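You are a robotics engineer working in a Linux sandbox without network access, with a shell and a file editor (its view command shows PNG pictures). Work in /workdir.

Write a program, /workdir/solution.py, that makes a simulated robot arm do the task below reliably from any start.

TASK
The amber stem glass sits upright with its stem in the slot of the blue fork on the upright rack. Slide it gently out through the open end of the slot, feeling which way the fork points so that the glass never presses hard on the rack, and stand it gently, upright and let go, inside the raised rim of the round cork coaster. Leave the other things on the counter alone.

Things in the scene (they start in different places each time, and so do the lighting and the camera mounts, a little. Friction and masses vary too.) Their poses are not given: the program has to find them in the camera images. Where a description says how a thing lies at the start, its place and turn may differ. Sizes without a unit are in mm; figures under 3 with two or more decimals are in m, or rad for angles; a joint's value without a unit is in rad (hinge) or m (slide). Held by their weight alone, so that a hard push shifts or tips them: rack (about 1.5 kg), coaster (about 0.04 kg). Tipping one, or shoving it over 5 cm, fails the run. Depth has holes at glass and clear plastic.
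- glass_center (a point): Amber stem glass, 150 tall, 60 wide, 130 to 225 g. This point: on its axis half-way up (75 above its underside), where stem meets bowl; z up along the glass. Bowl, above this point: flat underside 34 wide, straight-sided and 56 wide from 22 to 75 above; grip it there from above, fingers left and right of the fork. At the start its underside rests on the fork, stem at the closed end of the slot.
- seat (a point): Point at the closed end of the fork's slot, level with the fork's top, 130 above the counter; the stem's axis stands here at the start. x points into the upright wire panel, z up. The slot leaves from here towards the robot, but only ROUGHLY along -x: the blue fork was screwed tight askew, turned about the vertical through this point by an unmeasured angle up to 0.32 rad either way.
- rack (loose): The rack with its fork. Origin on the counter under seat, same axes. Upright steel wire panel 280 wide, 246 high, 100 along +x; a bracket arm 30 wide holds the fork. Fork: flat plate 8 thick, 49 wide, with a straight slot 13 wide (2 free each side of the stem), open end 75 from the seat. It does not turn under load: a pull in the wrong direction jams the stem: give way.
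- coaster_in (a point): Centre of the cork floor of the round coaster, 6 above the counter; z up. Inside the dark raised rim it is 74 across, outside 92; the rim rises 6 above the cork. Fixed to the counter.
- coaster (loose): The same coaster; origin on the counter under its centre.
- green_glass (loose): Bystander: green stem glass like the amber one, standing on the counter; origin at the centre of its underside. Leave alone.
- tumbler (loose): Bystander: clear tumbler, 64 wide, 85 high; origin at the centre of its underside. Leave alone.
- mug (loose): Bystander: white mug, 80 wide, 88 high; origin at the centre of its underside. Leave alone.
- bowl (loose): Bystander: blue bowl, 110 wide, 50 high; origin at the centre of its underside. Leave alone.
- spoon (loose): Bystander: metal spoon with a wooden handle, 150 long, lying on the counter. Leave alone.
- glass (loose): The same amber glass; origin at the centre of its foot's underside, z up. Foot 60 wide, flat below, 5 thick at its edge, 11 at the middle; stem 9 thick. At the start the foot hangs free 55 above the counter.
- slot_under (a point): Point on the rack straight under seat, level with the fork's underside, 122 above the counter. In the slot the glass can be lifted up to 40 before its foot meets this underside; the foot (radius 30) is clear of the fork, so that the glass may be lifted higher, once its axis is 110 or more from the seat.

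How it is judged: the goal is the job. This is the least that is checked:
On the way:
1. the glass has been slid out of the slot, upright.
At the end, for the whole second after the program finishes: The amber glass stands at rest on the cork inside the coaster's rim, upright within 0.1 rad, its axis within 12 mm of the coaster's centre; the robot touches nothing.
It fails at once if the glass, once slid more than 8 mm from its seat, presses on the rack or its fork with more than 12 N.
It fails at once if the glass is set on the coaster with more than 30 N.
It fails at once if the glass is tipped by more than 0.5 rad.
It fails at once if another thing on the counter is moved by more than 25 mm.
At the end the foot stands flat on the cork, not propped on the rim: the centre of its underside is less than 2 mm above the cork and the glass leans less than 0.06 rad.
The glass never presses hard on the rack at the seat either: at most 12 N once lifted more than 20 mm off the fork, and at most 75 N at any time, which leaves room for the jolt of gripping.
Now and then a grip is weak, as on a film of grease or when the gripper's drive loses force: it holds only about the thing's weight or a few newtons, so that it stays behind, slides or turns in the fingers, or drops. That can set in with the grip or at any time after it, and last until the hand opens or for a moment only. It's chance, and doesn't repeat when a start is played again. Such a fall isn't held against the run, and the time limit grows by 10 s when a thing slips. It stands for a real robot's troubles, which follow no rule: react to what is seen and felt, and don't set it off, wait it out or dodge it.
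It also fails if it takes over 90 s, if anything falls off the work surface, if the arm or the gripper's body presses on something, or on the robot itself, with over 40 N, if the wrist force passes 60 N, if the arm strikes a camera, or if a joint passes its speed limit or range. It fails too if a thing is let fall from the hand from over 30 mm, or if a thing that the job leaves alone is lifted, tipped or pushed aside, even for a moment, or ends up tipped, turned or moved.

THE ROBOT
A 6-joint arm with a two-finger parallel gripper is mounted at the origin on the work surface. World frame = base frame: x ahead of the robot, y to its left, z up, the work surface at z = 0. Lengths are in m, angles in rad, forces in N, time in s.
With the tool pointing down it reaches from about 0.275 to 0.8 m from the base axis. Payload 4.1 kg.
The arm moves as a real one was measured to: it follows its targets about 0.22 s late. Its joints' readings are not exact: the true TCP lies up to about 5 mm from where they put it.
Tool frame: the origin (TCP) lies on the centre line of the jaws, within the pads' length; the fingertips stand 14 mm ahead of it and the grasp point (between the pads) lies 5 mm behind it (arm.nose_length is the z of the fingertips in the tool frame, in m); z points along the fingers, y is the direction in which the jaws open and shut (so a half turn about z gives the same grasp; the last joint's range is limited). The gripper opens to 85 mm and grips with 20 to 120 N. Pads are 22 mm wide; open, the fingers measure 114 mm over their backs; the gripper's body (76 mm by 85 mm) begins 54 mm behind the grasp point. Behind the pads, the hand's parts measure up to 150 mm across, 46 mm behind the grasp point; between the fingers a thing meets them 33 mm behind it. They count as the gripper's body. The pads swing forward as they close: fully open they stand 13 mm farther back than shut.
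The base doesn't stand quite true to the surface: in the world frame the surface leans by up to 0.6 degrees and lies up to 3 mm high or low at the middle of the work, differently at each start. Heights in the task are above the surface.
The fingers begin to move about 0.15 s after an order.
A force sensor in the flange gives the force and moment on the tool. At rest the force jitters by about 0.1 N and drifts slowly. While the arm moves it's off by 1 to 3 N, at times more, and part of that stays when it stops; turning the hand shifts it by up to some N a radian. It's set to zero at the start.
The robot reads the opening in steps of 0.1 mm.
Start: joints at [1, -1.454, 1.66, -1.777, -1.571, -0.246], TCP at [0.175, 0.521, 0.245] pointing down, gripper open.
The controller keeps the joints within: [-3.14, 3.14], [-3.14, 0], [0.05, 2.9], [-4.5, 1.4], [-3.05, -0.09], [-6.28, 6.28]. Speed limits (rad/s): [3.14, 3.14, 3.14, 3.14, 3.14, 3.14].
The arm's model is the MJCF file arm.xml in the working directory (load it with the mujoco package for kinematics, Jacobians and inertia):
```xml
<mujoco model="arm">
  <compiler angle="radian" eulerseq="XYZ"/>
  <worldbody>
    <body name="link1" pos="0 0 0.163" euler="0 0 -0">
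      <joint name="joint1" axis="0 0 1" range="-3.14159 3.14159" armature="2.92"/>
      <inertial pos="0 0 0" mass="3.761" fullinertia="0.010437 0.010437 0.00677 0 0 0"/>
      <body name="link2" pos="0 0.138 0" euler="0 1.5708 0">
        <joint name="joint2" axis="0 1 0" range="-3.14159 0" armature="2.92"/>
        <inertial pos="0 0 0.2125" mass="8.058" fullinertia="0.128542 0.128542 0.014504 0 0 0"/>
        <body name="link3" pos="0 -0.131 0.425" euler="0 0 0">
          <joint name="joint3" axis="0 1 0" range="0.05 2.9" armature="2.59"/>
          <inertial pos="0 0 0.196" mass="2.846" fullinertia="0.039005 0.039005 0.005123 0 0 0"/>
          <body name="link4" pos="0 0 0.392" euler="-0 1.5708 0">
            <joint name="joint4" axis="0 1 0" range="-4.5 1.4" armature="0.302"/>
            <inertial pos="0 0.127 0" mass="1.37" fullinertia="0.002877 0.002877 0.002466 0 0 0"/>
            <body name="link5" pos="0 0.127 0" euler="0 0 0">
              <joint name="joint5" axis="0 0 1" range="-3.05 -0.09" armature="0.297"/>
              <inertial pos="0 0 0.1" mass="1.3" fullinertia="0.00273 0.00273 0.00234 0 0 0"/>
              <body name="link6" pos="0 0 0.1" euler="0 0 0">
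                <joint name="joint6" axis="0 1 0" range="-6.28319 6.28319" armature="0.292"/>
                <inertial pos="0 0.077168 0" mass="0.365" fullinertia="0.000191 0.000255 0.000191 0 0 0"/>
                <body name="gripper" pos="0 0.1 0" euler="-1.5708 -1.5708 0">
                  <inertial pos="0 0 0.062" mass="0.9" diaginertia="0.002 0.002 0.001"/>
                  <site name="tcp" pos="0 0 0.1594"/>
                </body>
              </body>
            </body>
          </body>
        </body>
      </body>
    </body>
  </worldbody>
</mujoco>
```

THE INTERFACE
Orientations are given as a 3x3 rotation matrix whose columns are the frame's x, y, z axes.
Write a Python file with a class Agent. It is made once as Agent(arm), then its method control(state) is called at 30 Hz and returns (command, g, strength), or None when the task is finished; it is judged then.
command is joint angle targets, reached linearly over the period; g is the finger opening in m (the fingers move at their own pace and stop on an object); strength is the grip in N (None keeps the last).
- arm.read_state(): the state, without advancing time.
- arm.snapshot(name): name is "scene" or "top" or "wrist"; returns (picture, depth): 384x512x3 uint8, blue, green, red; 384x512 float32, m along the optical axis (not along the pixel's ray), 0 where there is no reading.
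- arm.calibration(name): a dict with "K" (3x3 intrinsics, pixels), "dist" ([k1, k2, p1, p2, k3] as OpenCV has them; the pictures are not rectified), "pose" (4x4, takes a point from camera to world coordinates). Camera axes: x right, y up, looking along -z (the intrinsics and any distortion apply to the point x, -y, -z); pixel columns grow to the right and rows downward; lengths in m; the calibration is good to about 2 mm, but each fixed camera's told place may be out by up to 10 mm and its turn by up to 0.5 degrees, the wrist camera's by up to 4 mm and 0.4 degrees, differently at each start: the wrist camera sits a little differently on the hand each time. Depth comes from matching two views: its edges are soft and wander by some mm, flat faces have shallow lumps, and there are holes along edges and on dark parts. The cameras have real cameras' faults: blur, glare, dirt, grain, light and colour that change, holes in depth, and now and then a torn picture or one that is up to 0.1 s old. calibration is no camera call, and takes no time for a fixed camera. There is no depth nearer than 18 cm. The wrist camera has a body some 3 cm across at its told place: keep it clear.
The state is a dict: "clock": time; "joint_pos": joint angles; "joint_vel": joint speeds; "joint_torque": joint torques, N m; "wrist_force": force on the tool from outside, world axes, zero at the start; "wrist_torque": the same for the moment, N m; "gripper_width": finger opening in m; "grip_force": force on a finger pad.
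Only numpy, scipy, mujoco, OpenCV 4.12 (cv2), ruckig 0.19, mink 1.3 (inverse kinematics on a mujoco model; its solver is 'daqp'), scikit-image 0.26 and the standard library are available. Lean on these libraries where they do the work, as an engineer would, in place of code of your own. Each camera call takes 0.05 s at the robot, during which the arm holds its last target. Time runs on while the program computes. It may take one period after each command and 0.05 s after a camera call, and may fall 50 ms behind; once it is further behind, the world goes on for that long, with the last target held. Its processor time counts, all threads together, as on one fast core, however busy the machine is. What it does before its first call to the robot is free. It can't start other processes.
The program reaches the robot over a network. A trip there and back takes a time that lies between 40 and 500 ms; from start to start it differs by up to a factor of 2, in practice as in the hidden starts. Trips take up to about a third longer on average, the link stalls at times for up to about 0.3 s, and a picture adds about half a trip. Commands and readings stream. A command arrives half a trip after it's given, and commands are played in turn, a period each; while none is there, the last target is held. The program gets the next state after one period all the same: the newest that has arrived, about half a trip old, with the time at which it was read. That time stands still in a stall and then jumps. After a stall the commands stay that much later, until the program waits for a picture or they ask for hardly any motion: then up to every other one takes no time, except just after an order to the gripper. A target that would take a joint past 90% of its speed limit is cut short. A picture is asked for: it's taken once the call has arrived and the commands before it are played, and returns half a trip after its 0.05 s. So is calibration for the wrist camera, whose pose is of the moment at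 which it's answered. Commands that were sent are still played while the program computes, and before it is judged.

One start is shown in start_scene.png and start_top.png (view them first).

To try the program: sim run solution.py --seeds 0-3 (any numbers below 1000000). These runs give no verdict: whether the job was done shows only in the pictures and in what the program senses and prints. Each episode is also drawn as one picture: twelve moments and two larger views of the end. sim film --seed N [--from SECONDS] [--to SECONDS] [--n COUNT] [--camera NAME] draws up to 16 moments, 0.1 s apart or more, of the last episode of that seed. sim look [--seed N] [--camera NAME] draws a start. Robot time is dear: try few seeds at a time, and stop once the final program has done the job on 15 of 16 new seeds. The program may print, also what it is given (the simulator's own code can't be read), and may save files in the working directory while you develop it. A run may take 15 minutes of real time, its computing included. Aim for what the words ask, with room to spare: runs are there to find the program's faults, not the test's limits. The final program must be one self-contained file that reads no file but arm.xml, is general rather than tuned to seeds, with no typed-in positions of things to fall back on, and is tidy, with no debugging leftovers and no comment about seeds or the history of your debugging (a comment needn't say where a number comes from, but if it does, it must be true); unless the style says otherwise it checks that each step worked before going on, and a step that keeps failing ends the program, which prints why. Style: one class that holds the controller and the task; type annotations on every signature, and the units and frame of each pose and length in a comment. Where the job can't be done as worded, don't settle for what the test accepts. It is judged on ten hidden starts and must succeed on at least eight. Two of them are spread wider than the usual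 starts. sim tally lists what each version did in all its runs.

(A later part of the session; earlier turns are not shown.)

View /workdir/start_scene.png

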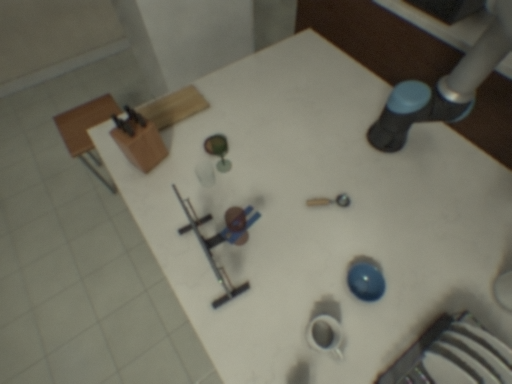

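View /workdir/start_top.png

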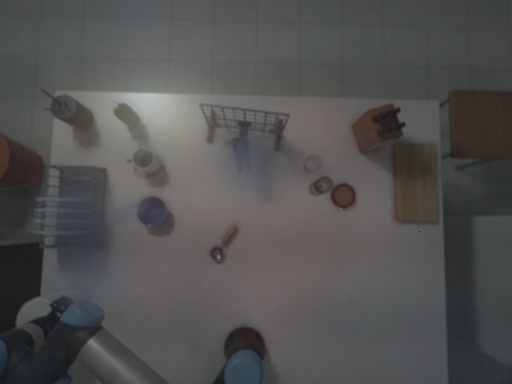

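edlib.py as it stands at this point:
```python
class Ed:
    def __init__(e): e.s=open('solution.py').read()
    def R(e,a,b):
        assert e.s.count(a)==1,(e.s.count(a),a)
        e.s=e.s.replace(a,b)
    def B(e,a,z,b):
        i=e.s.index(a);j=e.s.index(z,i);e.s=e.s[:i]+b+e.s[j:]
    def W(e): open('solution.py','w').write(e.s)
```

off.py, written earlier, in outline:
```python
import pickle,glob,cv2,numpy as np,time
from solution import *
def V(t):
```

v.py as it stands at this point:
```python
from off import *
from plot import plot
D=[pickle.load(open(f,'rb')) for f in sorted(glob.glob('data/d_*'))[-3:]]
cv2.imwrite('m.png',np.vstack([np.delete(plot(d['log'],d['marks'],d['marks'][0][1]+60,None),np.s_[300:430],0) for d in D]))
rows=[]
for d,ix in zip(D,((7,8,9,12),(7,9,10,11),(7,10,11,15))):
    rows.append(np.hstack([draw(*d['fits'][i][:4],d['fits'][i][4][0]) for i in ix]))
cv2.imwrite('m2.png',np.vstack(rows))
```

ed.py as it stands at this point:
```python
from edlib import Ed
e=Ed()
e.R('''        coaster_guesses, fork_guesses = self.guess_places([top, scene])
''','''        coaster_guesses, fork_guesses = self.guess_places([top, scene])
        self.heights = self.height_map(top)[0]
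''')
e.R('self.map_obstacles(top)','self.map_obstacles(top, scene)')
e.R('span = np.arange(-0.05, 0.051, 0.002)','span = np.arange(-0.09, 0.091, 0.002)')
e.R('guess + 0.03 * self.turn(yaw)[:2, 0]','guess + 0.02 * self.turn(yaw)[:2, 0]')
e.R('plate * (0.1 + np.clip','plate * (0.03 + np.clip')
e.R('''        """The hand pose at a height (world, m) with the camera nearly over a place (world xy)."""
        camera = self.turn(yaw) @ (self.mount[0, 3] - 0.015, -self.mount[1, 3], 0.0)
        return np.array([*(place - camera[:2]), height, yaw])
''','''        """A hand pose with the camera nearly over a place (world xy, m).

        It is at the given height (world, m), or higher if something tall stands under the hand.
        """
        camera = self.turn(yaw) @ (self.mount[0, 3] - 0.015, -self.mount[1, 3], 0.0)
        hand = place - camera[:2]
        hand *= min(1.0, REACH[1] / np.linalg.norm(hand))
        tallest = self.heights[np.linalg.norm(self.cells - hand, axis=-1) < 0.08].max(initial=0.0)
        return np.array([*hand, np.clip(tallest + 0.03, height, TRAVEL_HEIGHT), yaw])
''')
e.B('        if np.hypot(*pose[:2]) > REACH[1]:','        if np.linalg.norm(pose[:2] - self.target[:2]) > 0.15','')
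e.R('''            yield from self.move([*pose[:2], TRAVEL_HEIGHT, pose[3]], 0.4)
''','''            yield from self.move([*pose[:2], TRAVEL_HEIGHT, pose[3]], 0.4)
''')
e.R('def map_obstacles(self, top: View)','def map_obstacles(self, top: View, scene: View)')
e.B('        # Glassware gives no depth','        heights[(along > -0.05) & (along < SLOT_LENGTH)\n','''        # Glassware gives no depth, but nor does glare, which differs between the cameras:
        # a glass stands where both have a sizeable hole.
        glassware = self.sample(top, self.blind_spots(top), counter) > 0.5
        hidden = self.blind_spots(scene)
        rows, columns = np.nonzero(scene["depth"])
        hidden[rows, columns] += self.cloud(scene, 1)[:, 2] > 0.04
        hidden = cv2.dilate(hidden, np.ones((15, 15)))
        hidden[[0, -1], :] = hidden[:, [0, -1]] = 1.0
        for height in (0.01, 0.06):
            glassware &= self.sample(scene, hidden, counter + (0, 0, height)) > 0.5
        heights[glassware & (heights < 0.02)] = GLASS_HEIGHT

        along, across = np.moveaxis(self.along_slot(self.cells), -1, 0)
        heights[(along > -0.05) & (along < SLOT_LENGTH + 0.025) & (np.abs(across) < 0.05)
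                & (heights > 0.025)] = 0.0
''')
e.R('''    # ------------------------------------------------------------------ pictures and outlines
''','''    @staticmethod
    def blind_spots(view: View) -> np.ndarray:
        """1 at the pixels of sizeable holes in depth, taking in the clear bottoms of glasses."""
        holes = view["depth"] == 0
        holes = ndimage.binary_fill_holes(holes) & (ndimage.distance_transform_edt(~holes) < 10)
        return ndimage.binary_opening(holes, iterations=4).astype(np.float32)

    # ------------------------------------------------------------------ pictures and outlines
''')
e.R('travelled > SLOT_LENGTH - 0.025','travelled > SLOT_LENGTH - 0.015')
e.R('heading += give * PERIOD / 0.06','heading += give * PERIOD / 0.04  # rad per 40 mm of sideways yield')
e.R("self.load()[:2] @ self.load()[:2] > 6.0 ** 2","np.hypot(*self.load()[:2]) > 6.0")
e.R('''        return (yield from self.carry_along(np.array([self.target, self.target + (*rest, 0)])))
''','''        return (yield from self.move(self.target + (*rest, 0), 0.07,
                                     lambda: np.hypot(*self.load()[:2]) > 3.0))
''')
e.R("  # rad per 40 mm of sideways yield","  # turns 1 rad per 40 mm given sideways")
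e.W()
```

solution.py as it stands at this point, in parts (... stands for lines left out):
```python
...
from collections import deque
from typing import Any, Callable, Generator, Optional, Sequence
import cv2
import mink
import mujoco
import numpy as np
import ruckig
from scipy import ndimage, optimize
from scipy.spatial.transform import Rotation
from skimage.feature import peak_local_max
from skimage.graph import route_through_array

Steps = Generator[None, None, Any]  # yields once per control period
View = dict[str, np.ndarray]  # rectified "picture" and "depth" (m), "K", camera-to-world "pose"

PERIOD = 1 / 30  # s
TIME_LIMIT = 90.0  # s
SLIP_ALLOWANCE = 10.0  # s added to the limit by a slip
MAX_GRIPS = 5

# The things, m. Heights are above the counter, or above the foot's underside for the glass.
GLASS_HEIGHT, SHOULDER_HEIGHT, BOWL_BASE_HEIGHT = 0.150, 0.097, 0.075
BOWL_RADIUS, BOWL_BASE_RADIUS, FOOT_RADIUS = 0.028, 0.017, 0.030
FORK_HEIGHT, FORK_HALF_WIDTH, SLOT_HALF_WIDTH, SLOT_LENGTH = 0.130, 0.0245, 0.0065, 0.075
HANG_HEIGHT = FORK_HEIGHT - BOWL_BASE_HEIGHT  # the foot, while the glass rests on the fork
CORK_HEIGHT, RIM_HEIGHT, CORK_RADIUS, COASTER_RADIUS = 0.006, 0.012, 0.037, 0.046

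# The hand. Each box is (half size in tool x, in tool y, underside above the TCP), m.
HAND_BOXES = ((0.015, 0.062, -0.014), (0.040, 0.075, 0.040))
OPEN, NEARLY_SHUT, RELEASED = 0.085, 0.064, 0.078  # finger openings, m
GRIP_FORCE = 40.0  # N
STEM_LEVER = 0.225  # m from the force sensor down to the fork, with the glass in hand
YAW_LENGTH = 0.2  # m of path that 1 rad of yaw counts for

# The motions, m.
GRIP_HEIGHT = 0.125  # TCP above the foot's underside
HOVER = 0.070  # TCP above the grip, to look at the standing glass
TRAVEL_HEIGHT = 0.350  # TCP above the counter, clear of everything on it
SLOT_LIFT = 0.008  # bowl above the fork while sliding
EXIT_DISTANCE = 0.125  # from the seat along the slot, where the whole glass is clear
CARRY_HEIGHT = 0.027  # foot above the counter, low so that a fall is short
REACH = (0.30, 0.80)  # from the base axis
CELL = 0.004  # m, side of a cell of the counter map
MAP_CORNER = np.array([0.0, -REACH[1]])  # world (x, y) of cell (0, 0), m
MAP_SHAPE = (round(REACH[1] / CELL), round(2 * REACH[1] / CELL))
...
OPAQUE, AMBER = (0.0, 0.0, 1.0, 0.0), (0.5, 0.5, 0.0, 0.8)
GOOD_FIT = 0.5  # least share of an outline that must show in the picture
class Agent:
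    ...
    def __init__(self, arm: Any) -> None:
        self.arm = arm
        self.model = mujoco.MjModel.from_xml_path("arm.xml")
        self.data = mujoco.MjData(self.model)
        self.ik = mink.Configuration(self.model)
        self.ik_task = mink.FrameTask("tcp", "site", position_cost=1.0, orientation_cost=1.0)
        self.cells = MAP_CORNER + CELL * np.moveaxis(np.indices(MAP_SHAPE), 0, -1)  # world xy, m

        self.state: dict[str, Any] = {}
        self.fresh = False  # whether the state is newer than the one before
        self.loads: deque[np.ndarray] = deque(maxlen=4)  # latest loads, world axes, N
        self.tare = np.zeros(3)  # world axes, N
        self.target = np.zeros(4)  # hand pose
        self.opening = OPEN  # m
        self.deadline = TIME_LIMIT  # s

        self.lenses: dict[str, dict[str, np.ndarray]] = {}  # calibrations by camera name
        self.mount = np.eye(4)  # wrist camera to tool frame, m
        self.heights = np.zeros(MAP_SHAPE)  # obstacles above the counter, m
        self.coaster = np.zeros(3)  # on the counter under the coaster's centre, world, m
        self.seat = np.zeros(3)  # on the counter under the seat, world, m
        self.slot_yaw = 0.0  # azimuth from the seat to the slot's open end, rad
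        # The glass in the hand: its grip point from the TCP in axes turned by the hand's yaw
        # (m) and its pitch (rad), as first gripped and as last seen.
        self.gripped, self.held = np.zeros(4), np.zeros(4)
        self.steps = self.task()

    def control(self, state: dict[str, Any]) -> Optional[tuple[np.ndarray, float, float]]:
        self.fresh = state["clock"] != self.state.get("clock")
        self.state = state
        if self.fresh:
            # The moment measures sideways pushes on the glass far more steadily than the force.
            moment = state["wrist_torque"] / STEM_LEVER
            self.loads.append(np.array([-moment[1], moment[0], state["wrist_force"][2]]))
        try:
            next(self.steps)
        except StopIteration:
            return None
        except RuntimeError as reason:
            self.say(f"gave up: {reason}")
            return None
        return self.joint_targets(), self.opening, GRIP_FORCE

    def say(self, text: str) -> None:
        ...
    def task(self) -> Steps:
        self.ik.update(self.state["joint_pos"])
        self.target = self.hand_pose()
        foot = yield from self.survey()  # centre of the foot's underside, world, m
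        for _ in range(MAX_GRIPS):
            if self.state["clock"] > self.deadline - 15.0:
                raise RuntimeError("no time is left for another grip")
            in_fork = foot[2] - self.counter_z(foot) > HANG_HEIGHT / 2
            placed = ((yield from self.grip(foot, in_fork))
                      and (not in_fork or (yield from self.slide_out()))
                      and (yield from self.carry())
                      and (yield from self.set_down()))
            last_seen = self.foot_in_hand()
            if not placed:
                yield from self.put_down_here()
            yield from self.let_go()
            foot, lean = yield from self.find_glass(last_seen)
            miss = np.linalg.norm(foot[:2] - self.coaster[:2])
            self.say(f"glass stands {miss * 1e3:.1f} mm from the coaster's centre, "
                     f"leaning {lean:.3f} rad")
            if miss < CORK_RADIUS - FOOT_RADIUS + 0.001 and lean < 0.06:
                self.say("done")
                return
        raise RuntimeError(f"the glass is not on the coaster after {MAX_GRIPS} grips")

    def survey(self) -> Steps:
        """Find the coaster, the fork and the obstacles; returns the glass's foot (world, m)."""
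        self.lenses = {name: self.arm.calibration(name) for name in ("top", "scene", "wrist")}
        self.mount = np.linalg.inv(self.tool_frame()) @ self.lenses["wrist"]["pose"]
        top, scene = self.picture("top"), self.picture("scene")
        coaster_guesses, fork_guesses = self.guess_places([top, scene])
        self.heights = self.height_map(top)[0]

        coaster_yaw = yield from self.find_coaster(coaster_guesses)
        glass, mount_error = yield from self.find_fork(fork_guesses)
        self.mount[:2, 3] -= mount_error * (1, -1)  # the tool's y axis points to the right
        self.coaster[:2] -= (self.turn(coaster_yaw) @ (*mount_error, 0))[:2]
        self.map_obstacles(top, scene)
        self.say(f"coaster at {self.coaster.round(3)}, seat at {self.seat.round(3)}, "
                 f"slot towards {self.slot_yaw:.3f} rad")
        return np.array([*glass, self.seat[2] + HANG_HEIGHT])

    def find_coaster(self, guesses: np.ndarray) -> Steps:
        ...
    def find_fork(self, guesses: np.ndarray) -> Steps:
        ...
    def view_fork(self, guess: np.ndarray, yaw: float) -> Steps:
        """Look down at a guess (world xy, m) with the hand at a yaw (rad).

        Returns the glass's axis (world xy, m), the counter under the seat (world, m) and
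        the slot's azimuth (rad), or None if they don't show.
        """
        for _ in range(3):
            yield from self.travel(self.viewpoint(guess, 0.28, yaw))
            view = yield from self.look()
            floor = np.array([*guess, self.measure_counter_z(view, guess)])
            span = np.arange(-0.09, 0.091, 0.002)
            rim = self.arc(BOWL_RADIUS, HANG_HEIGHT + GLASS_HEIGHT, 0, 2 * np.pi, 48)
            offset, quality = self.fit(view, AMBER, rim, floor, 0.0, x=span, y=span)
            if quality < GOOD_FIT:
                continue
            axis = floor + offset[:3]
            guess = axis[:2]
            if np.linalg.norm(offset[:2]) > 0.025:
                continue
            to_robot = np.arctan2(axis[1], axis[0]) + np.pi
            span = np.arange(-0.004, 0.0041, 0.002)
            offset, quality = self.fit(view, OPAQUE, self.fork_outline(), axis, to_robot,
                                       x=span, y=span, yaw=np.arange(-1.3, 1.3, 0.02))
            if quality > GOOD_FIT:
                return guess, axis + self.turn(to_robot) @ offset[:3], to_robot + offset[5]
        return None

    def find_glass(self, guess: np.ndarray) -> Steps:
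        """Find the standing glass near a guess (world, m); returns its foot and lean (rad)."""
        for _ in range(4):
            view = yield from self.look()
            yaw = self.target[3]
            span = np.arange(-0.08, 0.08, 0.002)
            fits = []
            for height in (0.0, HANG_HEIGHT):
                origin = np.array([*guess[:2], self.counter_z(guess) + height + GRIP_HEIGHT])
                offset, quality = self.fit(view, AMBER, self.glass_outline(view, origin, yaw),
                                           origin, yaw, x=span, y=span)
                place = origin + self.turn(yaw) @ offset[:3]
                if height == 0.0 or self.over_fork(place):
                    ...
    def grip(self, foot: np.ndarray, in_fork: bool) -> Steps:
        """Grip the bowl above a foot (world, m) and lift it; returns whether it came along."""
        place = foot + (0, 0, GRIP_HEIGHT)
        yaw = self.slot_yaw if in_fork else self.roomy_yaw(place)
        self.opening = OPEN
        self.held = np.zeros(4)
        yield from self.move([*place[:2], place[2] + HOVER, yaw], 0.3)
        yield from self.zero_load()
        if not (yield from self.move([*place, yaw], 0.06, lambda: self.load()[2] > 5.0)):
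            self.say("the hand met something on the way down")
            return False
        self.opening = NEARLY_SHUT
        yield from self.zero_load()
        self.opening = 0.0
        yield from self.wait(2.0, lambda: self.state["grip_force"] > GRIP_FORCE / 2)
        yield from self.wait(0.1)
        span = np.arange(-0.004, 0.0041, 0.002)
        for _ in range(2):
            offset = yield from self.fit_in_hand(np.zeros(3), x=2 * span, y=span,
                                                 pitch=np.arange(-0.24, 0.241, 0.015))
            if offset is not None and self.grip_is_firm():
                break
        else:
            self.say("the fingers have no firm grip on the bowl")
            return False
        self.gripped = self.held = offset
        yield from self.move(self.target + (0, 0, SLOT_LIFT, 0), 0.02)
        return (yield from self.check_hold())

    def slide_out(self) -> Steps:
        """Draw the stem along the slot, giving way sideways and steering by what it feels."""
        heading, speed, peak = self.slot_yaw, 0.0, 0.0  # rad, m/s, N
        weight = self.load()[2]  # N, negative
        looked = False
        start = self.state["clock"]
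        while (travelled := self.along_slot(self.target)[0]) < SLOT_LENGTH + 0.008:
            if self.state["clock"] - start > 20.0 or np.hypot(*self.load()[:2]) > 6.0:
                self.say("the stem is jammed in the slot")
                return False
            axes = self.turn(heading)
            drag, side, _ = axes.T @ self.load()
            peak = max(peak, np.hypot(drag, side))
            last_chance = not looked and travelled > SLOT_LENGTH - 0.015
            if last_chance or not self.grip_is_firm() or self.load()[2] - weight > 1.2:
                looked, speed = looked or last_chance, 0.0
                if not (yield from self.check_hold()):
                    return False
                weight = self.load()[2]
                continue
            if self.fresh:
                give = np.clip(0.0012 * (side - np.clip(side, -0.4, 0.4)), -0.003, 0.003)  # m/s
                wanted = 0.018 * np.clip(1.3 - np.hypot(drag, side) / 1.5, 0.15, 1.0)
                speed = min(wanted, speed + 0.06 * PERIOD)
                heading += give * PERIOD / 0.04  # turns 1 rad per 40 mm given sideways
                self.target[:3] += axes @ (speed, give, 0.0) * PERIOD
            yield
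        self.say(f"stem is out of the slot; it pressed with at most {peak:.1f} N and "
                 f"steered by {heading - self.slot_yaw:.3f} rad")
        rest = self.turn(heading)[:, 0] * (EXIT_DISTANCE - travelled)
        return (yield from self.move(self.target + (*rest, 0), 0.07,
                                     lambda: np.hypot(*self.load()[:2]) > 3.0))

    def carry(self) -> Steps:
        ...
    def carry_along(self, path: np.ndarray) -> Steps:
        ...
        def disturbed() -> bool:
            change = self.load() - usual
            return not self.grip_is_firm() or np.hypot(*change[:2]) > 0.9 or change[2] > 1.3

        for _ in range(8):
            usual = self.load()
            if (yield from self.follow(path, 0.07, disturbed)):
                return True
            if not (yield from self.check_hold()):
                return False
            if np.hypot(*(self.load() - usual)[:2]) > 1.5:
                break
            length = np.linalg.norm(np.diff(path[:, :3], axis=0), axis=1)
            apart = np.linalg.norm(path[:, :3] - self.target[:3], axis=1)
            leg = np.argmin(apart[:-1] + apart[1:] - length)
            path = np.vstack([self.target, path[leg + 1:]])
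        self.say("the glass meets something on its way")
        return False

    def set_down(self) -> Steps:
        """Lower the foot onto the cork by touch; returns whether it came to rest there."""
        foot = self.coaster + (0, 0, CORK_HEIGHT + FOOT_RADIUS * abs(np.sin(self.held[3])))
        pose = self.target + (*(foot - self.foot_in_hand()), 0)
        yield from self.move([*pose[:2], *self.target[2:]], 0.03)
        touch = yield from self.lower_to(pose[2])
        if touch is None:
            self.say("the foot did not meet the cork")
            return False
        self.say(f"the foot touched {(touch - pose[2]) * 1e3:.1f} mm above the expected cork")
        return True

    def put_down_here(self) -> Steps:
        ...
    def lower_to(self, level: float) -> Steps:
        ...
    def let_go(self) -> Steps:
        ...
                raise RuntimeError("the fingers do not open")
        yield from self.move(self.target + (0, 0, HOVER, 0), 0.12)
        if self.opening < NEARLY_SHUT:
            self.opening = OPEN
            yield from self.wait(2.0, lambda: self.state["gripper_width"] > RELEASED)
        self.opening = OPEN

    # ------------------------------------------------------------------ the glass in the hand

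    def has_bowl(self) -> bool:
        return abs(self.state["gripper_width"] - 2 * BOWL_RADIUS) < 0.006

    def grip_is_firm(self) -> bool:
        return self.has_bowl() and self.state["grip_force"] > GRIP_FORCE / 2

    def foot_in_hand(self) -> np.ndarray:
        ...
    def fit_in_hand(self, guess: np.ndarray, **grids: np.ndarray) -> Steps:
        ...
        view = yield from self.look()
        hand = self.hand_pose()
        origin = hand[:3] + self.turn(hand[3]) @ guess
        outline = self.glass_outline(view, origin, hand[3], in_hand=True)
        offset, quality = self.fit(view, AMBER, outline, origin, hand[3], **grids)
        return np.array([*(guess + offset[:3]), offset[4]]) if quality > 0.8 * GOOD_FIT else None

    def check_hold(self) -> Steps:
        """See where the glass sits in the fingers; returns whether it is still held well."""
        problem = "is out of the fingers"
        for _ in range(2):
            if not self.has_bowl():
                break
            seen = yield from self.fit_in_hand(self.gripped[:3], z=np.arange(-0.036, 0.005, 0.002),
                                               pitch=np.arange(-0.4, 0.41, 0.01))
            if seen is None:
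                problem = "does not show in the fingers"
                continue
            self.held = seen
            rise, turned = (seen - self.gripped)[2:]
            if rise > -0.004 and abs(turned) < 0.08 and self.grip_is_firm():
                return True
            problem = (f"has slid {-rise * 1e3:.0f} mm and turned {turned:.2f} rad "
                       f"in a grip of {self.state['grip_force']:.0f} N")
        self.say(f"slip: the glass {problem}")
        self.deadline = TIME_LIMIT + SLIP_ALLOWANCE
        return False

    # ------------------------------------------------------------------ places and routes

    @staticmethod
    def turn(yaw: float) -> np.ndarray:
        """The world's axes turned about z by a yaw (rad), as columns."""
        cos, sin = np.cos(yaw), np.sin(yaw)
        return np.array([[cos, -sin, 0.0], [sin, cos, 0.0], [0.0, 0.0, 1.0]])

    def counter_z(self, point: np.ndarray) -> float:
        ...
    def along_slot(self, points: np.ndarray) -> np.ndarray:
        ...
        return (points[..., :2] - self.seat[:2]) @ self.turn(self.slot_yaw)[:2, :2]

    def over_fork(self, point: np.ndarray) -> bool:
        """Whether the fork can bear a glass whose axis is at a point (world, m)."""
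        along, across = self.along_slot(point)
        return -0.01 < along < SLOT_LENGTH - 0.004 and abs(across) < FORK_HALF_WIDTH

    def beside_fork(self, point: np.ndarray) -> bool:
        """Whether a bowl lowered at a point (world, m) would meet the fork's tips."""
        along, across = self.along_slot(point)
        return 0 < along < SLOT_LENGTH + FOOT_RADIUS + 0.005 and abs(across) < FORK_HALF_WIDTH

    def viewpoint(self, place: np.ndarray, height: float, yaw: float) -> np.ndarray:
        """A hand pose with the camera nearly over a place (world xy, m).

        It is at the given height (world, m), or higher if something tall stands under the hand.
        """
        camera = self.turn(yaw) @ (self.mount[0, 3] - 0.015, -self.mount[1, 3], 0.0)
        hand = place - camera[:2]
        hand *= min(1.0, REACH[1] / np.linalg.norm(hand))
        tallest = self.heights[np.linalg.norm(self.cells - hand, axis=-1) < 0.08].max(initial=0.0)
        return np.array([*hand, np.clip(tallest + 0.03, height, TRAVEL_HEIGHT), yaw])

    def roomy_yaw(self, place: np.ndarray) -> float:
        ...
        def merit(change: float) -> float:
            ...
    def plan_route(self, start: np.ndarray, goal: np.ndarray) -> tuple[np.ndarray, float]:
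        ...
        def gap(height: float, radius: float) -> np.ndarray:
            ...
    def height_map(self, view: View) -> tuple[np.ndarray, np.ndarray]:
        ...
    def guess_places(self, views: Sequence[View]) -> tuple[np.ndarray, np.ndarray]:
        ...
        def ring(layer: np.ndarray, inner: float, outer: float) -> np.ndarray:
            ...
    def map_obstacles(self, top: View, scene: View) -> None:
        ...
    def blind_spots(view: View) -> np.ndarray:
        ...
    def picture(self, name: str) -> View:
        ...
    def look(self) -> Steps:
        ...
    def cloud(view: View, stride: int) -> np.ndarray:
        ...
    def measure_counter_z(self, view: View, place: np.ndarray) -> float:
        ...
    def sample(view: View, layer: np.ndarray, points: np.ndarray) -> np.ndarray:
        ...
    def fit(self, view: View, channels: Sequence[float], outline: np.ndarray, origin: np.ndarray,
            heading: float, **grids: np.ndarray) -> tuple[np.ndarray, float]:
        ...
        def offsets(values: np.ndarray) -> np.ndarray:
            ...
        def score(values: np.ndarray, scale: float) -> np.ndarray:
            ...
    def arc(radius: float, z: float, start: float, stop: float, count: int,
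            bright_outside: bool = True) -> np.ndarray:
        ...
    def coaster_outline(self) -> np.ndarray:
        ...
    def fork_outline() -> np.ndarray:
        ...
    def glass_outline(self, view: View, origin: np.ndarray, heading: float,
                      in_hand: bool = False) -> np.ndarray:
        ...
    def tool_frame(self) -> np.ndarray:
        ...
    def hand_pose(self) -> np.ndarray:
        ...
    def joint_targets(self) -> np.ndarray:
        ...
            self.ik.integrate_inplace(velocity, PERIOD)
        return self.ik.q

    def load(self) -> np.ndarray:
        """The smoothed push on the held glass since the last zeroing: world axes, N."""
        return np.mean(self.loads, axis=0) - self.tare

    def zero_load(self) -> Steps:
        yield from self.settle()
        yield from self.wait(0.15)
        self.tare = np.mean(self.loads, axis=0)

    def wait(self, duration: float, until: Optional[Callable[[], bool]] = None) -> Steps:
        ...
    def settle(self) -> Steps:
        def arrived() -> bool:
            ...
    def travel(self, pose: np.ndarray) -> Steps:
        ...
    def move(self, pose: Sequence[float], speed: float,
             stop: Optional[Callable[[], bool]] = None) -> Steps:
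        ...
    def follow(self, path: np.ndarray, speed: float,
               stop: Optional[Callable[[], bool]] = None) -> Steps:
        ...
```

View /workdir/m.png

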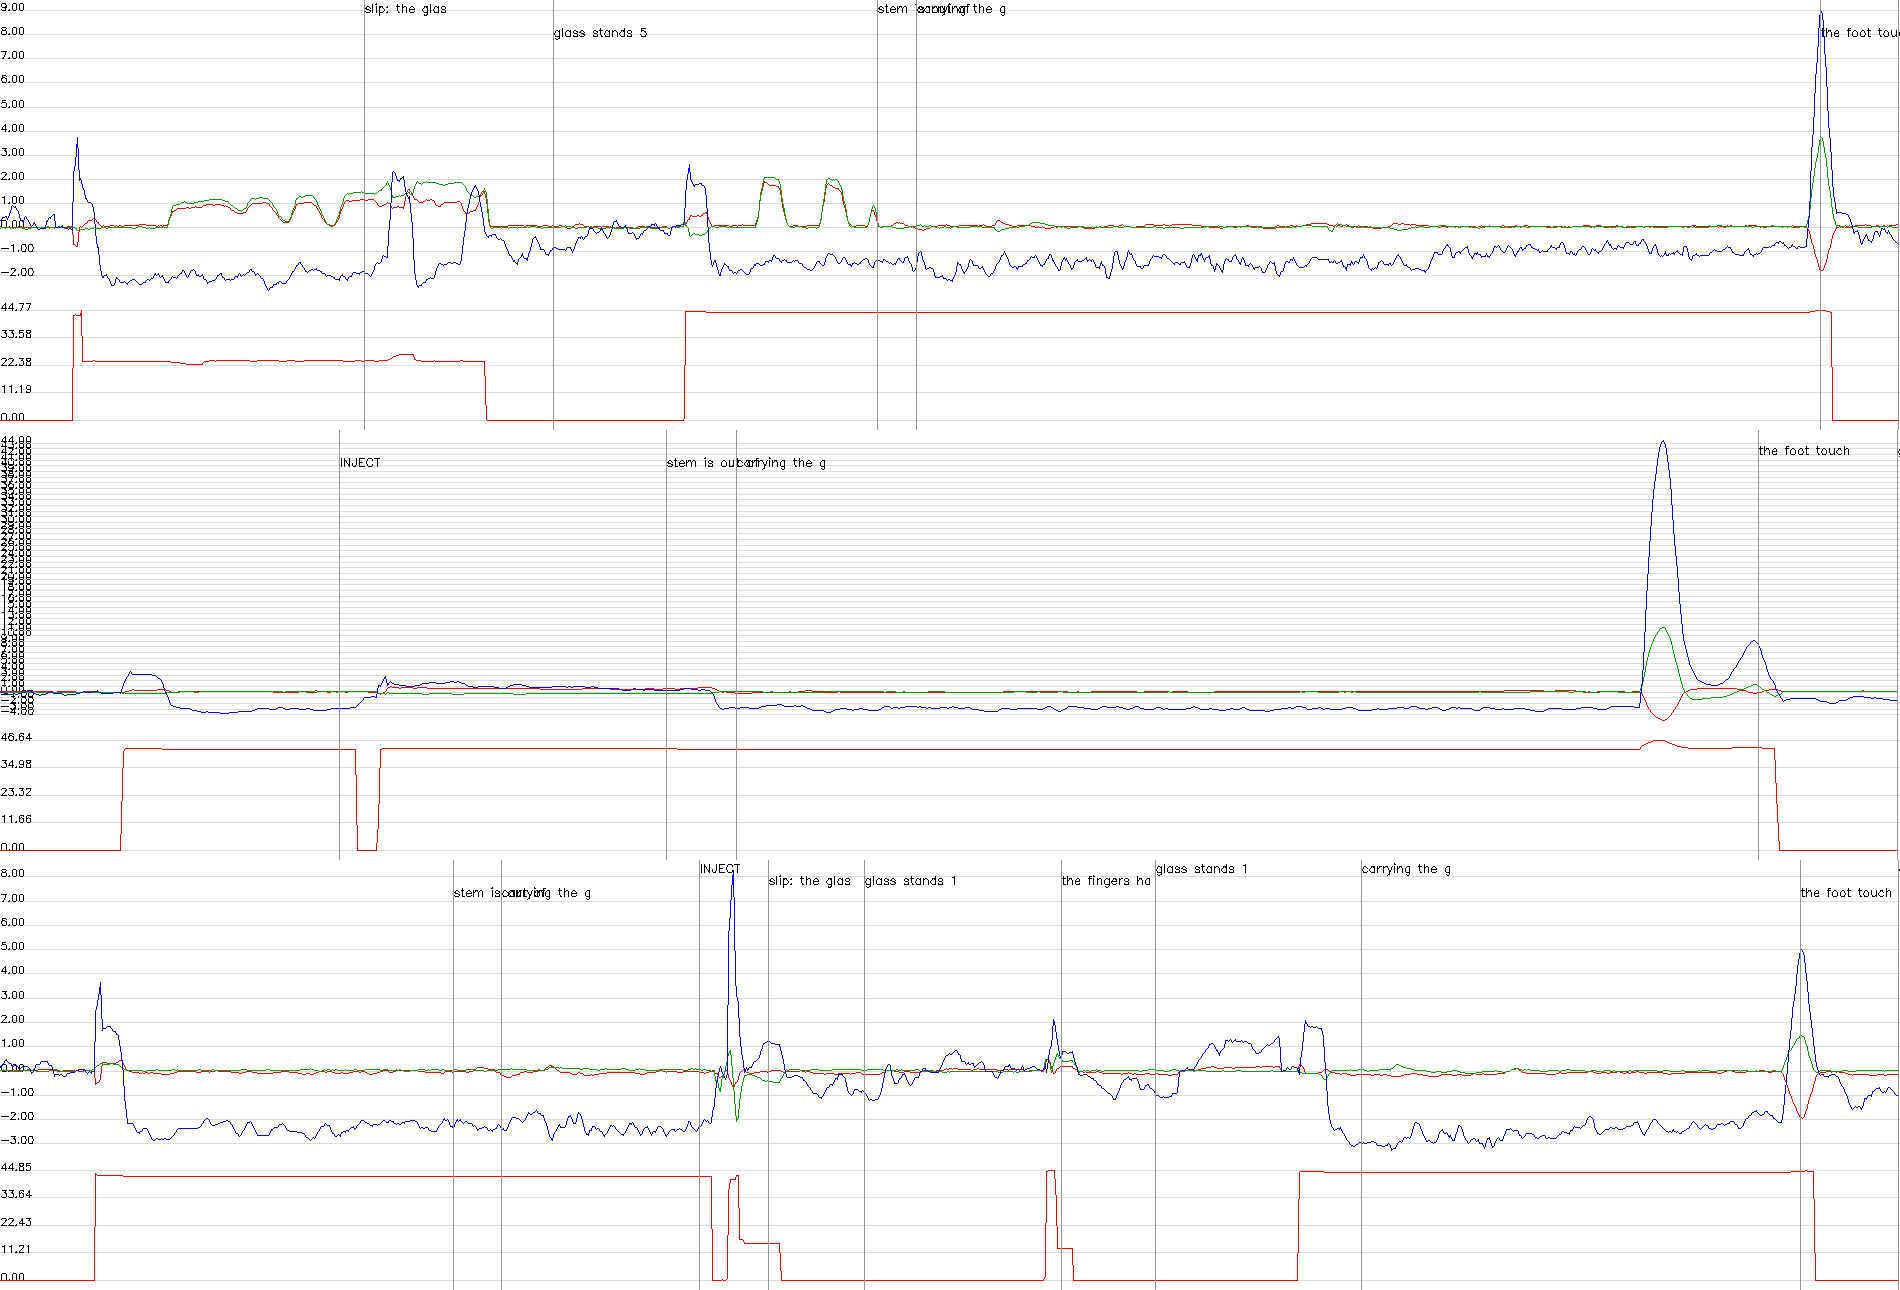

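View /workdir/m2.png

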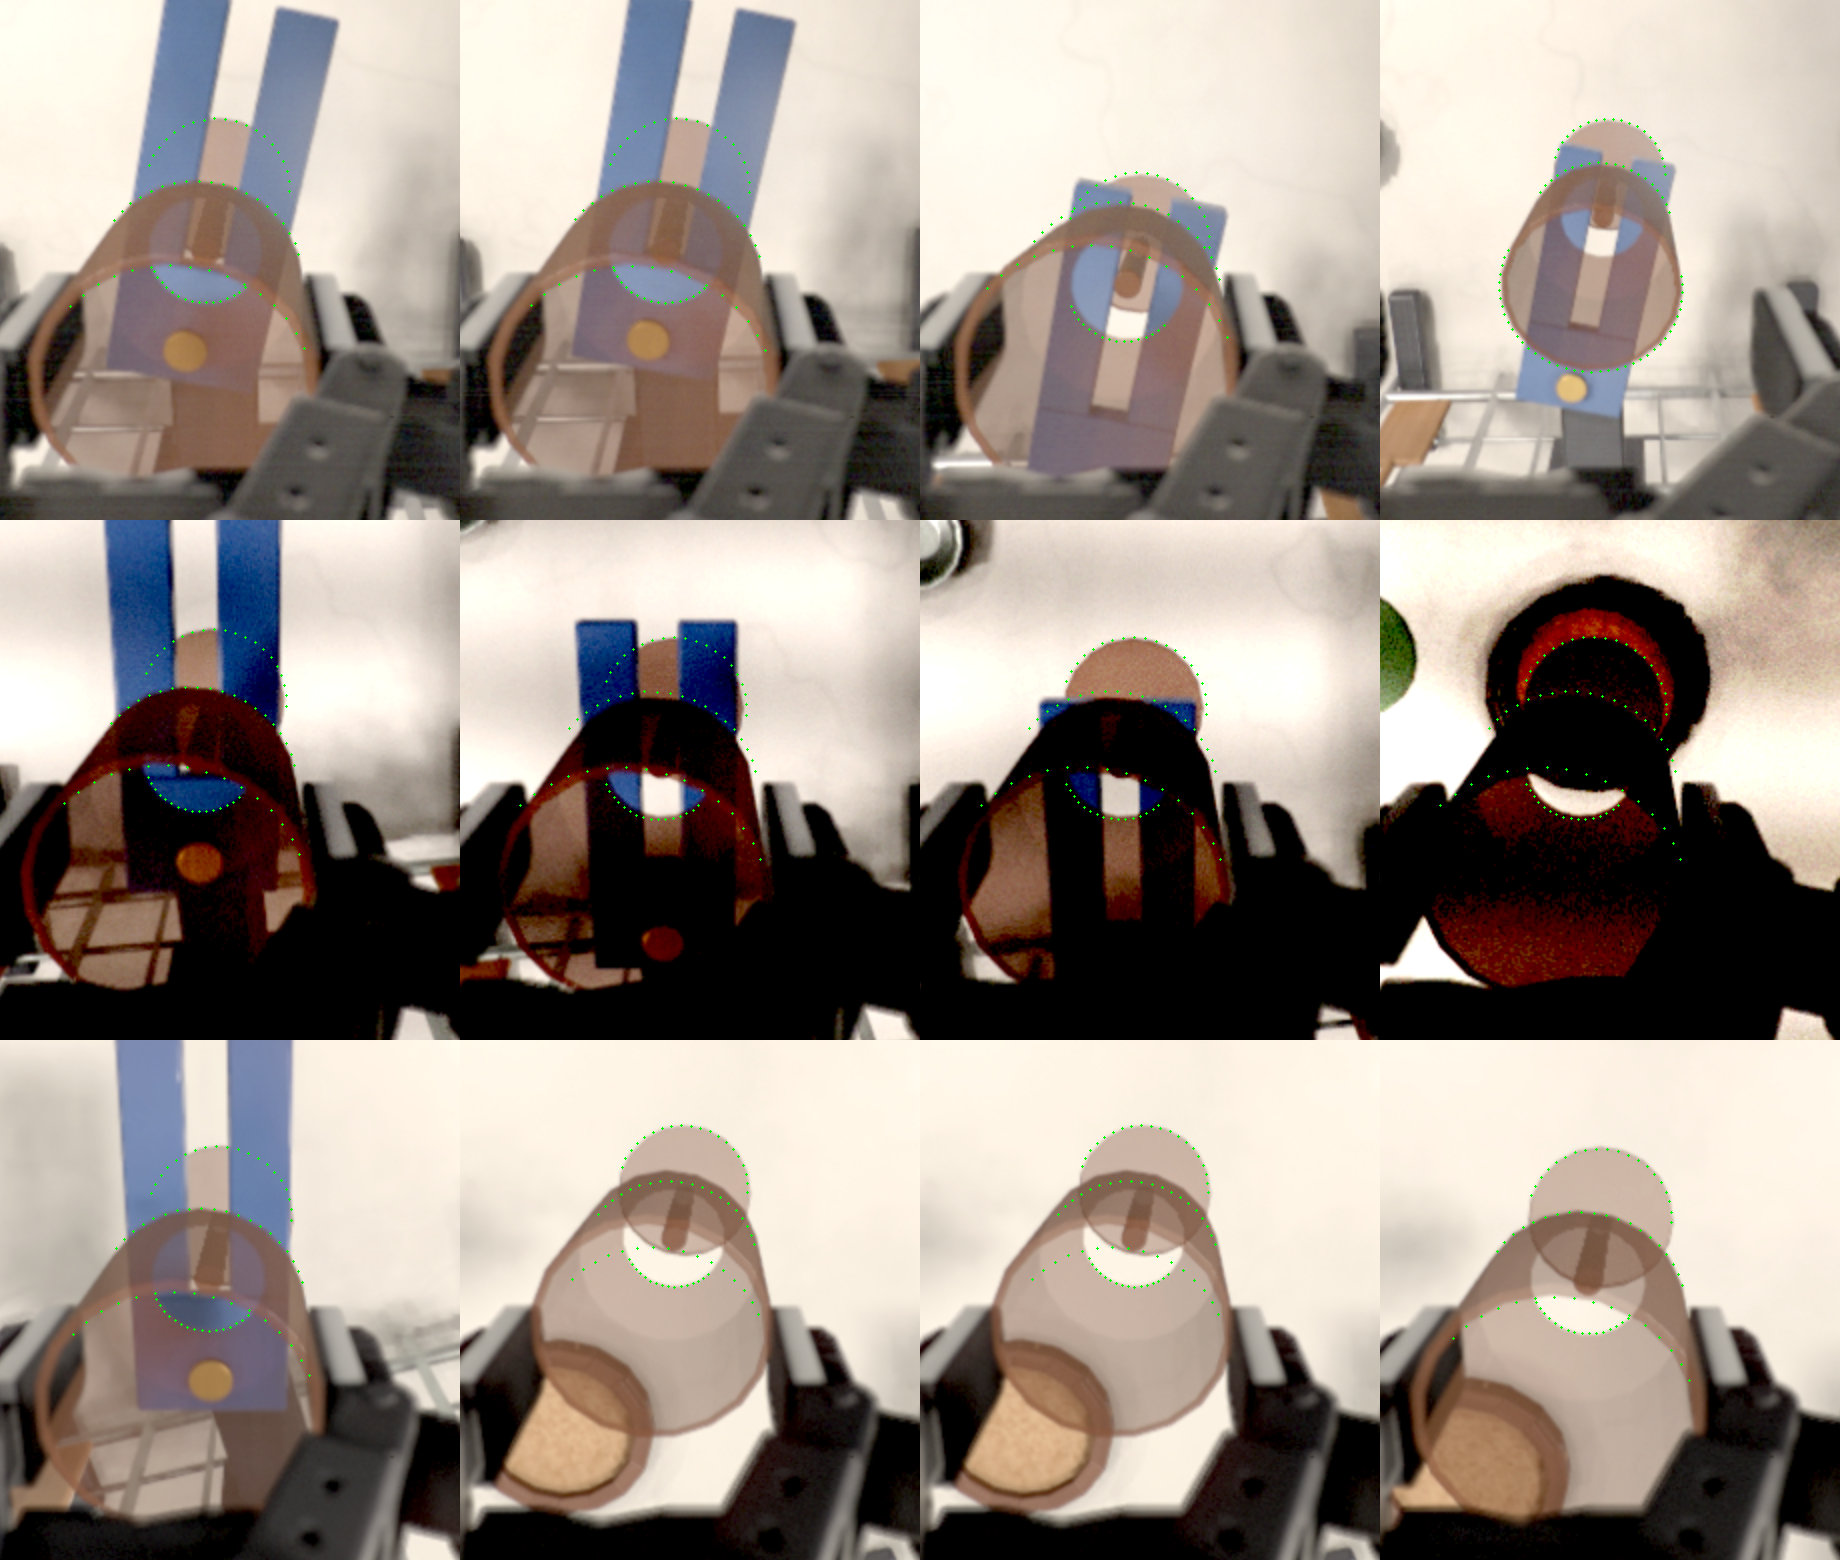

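```bash
cd /workdir; cat > ed.py <<'E'
from edlib import Ed
e=Ed()
e.R('''SLIP_ALLOWANCE = 10.0  # s added to the limit by a slip
MAX_GRIPS = 5''','MAX_ATTEMPTS = 5')
e.R('        self.deadline = TIME_LIMIT  # s\n','')
e.R('        self.tare = np.zeros(3)  # world axes, N\n','''        self.tare = np.zeros(3)  # world axes, N
        self.usual = np.zeros(3)  # the load's slow average, world axes, N
''')
e.R('''state["wrist_force"][2]]))
''','''state["wrist_force"][2]]))
            self.usual += self.load_change() * PERIOD / LOAD_MEMORY
''')
e.R('YAW_LENGTH = 0.2','LOAD_MEMORY = 1.5  # s over which a changed load becomes the usual one\nYAW_LENGTH = 0.2')
e.R('guess + 0.02 * self.turn','guess + 0.04 * self.turn')
e.B('        for _ in range(MAX_GRIPS)','    def survey','''        for _ in range(MAX_ATTEMPTS):
            if self.state["clock"] > TIME_LIMIT - 5.0:
                raise RuntimeError("no time is left for another attempt")
            in_fork = foot[2] - self.counter_z(foot) > HANG_HEIGHT / 2
            if ((yield from self.grip(foot, in_fork))
                    and (not in_fork or (yield from self.slide_out()))
                    and (yield from self.carry())):
                yield from self.set_down(self.coaster + (0, 0, CORK_HEIGHT))
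            else:
                yield from self.put_down_nearby()
            last_seen = self.foot_in_hand()
            yield from self.let_go()
            foot, lean = yield from self.find_glass(last_seen)
            miss = np.linalg.norm(foot[:2] - self.coaster[:2])
            self.say(f"the glass stands {miss * 1e3:.1f} mm from the coaster's centre, "
                     f"leaning {lean:.3f} rad")
            if miss < CORK_RADIUS - FOOT_RADIUS + 0.001 and lean < 0.06:
                self.say("done")
                return
        raise RuntimeError(f"the glass is not on the coaster after {MAX_ATTEMPTS} attempts")

''')
e.B('''        self.opening = NEARLY_SHUT
        yield from self.zero_load()''','    def slide_out','''        span = np.arange(-0.004, 0.0041, 0.002)
        for _ in range(3):
            self.opening = NEARLY_SHUT
            yield from self.zero_load()
            self.opening = 0.0
            yield from self.wait(1.5, self.grip_is_firm)
            seen = yield from self.fit_in_hand(np.zeros(3), x=2 * span, y=span,
                                               pitch=np.arange(-0.24, 0.241, 0.015))
            if seen is not None and self.grip_is_firm():
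                self.gripped = self.held = seen
                yield from self.move(self.target + (0, 0, SLOT_LIFT, 0), 0.02)
                return (yield from self.check_hold())
            self.say(f"no good grip on the bowl: {self.state['grip_force']:.0f} N at "
                     f"{self.state['gripper_width'] * 1e3:.0f} mm")
            if not self.has_bowl():
                break
            yield from self.open_fingers()
        return False

''')
e.R('        weight = self.load()[2]  # N, negative\n','')
e.R('self.load()[2] - weight > 1.2','self.load_change()[2] > 1.0')
e.R('                weight = self.load()[2]\n','')
e.B('''            change = self.load() - usual
''','''            length = np.linalg.norm(np.diff(path[:, :3]''','''            change = self.load_change()
            return not self.grip_is_firm() or np.hypot(*change[:2]) > 0.45 or change[2] > 1.0

        free_load = self.load()
        for _ in range(8):
            if (yield from self.follow(path, 0.07, disturbed)):
                return True
            if not (yield from self.check_hold()):
                return False
            if np.hypot(*(self.load() - free_load)[:2]) > 1.5:
                break
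''')
e.B('    def set_down','    # ------------------------------------------------------------------ the glass in the hand','''    def set_down(self, spot: np.ndarray) -> Steps:
        """Bring the foot over a spot on a surface (world, m) and lower it until it touches."""
        shift = spot - self.foot_in_hand()
        level = self.target[2] + shift[2] + FOOT_RADIUS * abs(np.sin(self.held[3]))  # TCP, m
        if np.linalg.norm(shift[:2]) > 0.0005:
            yield from self.move(self.target + (*shift[:2], 0, 0), 0.05,
                                 lambda: np.hypot(*self.load_change()[:2]) > 2.0)
        if self.target[2] > level + 0.014:
            yield from self.move([*self.target[:2], level + 0.014, self.target[3]], 0.05,
                                 lambda: self.load_change()[2] > 2.5)
        while self.target[2] > level - 0.012 and self.has_bowl():
            if self.load_change()[2] > 1.3:
                touch = self.hand_pose()[2]
                yield from self.move([*self.target[:2], touch, self.target[3]], 0.02)
                self.say(f"the foot touched {(touch - level) * 1e3:+.1f} mm from where expected")
                return
            if self.fresh:
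                speed = np.interp(self.target[2] - level, (0.002, 0.006), (0.0018, 0.004))  # m/s
                self.target[2] -= speed * PERIOD
            yield
        self.say("no touch was felt")

    def put_down_nearby(self) -> Steps:
        """After a failed step, rest a glass that still hangs in the fingers somewhere safe."""
        if not self.has_bowl():
            return
        foot = self.foot_in_hand()
        height = foot[2] - self.counter_z(foot)
        to_coaster = np.linalg.norm(foot[:2] - self.coaster[:2])
        if self.over_fork(foot) and height > HANG_HEIGHT / 2:
            # Stopping just short of the fork keeps the stiff arm from pressing on it.
            drop = height - HANG_HEIGHT - BOWL_BASE_RADIUS * abs(self.held[3]) - 0.002
            yield from self.move(self.target - (0, 0, max(drop, 0.0), 0), 0.004,
                                 lambda: self.load_change()[2] > 1.3)
        elif to_coaster < COASTER_RADIUS + FOOT_RADIUS and height > RIM_HEIGHT + 0.004:
            yield from self.set_down(self.coaster + (0, 0, CORK_HEIGHT))
        elif height > (RIM_HEIGHT + 0.004 if to_coaster < COASTER_RADIUS + FOOT_RADIUS else 0.004):
            spot = self.free_spot(foot[:2])
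            yield from self.set_down(np.array([*spot, self.counter_z(spot)]))

    def let_go(self) -> Steps:
        """Open the fingers and rise to look at the glass."""
        yield from self.settle()
        if self.state["gripper_width"] > BOWL_RADIUS:  # shut fingers may be inside the bowl
            yield from self.open_fingers()
        yield from self.move(self.target + (0, 0, HOVER, 0), 0.12)
        yield from self.open_fingers()
        self.opening = OPEN

    def open_fingers(self) -> Steps:
        self.opening = max(self.opening, RELEASED)
        yield from self.wait(2.5, lambda: self.state["gripper_width"] > RELEASED - 0.003)
        if self.state["gripper_width"] < NEARLY_SHUT:
            raise RuntimeError("the fingers do not open")

''')
e.R('self.state["grip_force"] > GRIP_FORCE / 2\n\n','self.state["grip_force"] > 0.85 * GRIP_FORCE\n\n')
e.B('    def check_hold','    # ------------------------------------------------------------------ places','''    def check_hold(self) -> Steps:
        """See where the glass sits in the fingers; returns whether it is still held well."""
        problem = "is out of the fingers"
        for _ in range(2):
            if not self.has_bowl():
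                break
            seen = yield from self.fit_in_hand(
                self.gripped[:3], x=np.arange(-0.012, 0.0121, 0.0015),
                z=np.arange(-0.036, 0.005, 0.002), pitch=np.arange(-0.36, 0.361, 0.015))
            self.usual = self.load()
            if seen is None:
                problem = "does not show in the fingers"
                continue
            self.held = seen
            shift, _, rise, turned = seen - self.gripped
            if abs(shift) < 0.003 and abs(rise) < 0.004 and abs(turned) < 0.08 and self.grip_is_firm():
                return True
            problem = (f"has slid {shift * 1e3:.0f} mm along and {-rise * 1e3:.0f} mm down and "
                       f"turned {turned:.2f} rad, gripped with {self.state['grip_force']:.0f} N")
            if not self.grip_is_firm():
                break
        self.say(f"the hold failed: the glass {problem}")
        return False

''')
e.B('    def beside_fork','    def viewpoint','''    def free_spot(self, point: np.ndarray) -> np.ndarray:
        """The nearest place to a point (both world xy, m) with bare counter for the glass."""
        bare = (self.heights < 0.006) & (
            np.linalg.norm(self.cells - self.coaster[:2], axis=-1) > COASTER_RADIUS)
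        spots = self.cells[CELL * ndimage.distance_transform_edt(bare) > FOOT_RADIUS + 0.012]
        apart = np.linalg.norm(spots - point, axis=1)
        return point if apart.min() < CELL else spots[apart.argmin()]

''')
e.R('''    def zero_load(self)''','''    def load_change(self) -> np.ndarray:
        """How the load differs from its slow average, which follows the drift: world axes, N."""
        return self.load() - self.usual

    def zero_load(self)''')
e.R('''        self.tare = np.mean(self.loads, axis=0)
''','''        self.tare, self.usual = np.mean(self.loads, axis=0), np.zeros(3)
''')
e.W()
E
python ed.py; cat > v.py <<'E'
from off import *
for f in sorted(glob.glob('data/d_*')):
    d=pickle.load(open(f,'rb'));print(f)
    for v,ol,o,h,r in d['fits']:
        if len(ol)==72 and r[0][0]==0:
            t=time.time();off,q=A.fit(v,AMBER,ol,o,h,x=np.arange(-0.012, 0.0121, 0.0015),z=np.arange(-0.036, 0.005, 0.002), pitch=np.arange(-0.36, 0.361, 0.015));print('  ',off[[0,2,4]],round(q,2),'was',r[0][[2,4]],round(r[1],2),round(time.time()-t,2))
    L=np.array(d['log']);i0=[i for n,i in d['marks'] if n.startswith('stem')][-1];i1=[i for n,i in d['marks'] if n.startswith('the foot')][-1]-25
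    u=L[i0-60,8:11].copy();C=[]
    for l in L[i0-60:i1,8:11]: C.append(l-u);u+=(l-u)/45
    C=np.array(C);print('  max change',np.hypot(C[:,0],C[:,1]).max(),C[:,2].max())
E
python v.py
```

```text
data/d_1799217084343.pkl
   [0.0002 0.0008 0.0044] 0.79 was [0.0004 0.0032] 0.79 4.03
   [0.0007 0.0022 0.005 ] 0.95 was [0.0005 0.0025] 0.95 0.61
   [0.0005 0.0016 0.0053] 0.97 was [0.0004 0.0033] 0.99 0.23
  max change 0.2278973575565571 0.7236858561280402
data/d_1799217084406.pkl
   [-0.0009 -0.003  -0.0198] 0.83 was [-0.0003 -0.0164] 0.83 2.03
   [-0.0001 -0.0003 -0.015 ] 0.98 was [-0.0002 -0.0143] 0.98 0.32
   [-0.0002 -0.0005 -0.0143] 1.0 was [ 0.     -0.0135] 0.99 0.25
  max change 0.2485640254395376 0.5655429579103513
data/d_1799217089390.pkl
   [ 0.0002  0.0008 -0.0107] 0.83 was [ 0.0002 -0.0114] 0.83 0.31
   [ 0.0003  0.001  -0.01  ] 0.98 was [ 0.0003 -0.0105] 0.98 0.28
   [ 0.0003  0.001  -0.0102] 0.98 was [ 0.0004 -0.0105] 0.98 0.26
  max change 0.3662323192578613 0.5986979217720823
data/d_1799217091660.pkl
   [-0.001  -0.0029 -0.0098] 0.82 was [-0.0002 -0.0067] 0.8 1.35
   [-0.0005 -0.0015 -0.0092] 0.96 was [-0.0003 -0.008 ] 0.95 0.58
   [-0.0001 -0.0004 -0.0072] 0.97 was [-0.0003 -0.0061] 0.97 2.3
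  max change 0.2855299870405309 0.5722098698635858
data/d_1799217303708.pkl
   [0.0001 0.0003 0.0014] 0.76 was [0.0002 0.0006] 0.76 0.52
   [-0.0033 -0.0026  0.1802] 0.88 was [0.0052 0.1788] 0.73 0.39
   [-0.0033 -0.0025  0.1797] 0.88 was [0.0047 0.1836] 0.72 0.28
   [-0.0012 -0.0029 -0.0013] 0.89 was [0.0001 0.0025] 0.89 0.3
   [-0.0013 -0.0032 -0.0005] 0.96 was [0.0003 0.0046] 0.95 0.29
   [0.0001 0.0006 0.0044] 0.97 was [0.0004 0.0038] 0.97 1.6
  max change 2.49876099673573 0.7311837851335024
data/d_1799217384578.pkl
   [-0.0002 -0.0001  0.0032] 0.87 was [0.0003 0.0036] 0.87 0.3
   [-0.0045 -0.0073  0.0089] 0.83 was [0.003  0.0263] 0.65 0.29
   [-0.0049 -0.0079  0.0062] 0.95 was [0.0027 0.0255] 0.66 0.29
   [-0.0035 -0.0048  0.003 ] 0.73 was [0.0029 0.0232] 0.67 0.28
  max change 11.023391415793487 41.94238706173138
data/d_1799217486211.pkl
   [-0.0012 -0.0032 -0.0189] 0.83 was [ 0.     -0.0144] 0.79 0.56
   [-0.0012 -0.0034 -0.0195] 0.98 was [ 0.     -0.0146] 0.94 1.58
   [ 0.005 -0.027 -0.015] 1.0 was [-0.0323 -0.0578] 0.72 0.38
   [ 0.0051 -0.0266 -0.0143] 1.0 was [-0.0323 -0.0586] 0.72 0.28
   [ 0.0006  0.0016 -0.013 ] 0.97 was [ 0.     -0.0157] 0.97 0.27
   [ 0.0004  0.0009 -0.0136] 0.97 was [-0.0002 -0.0153] 0.97 0.28
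  max change 2.11551436246131 9.666771926827048
```

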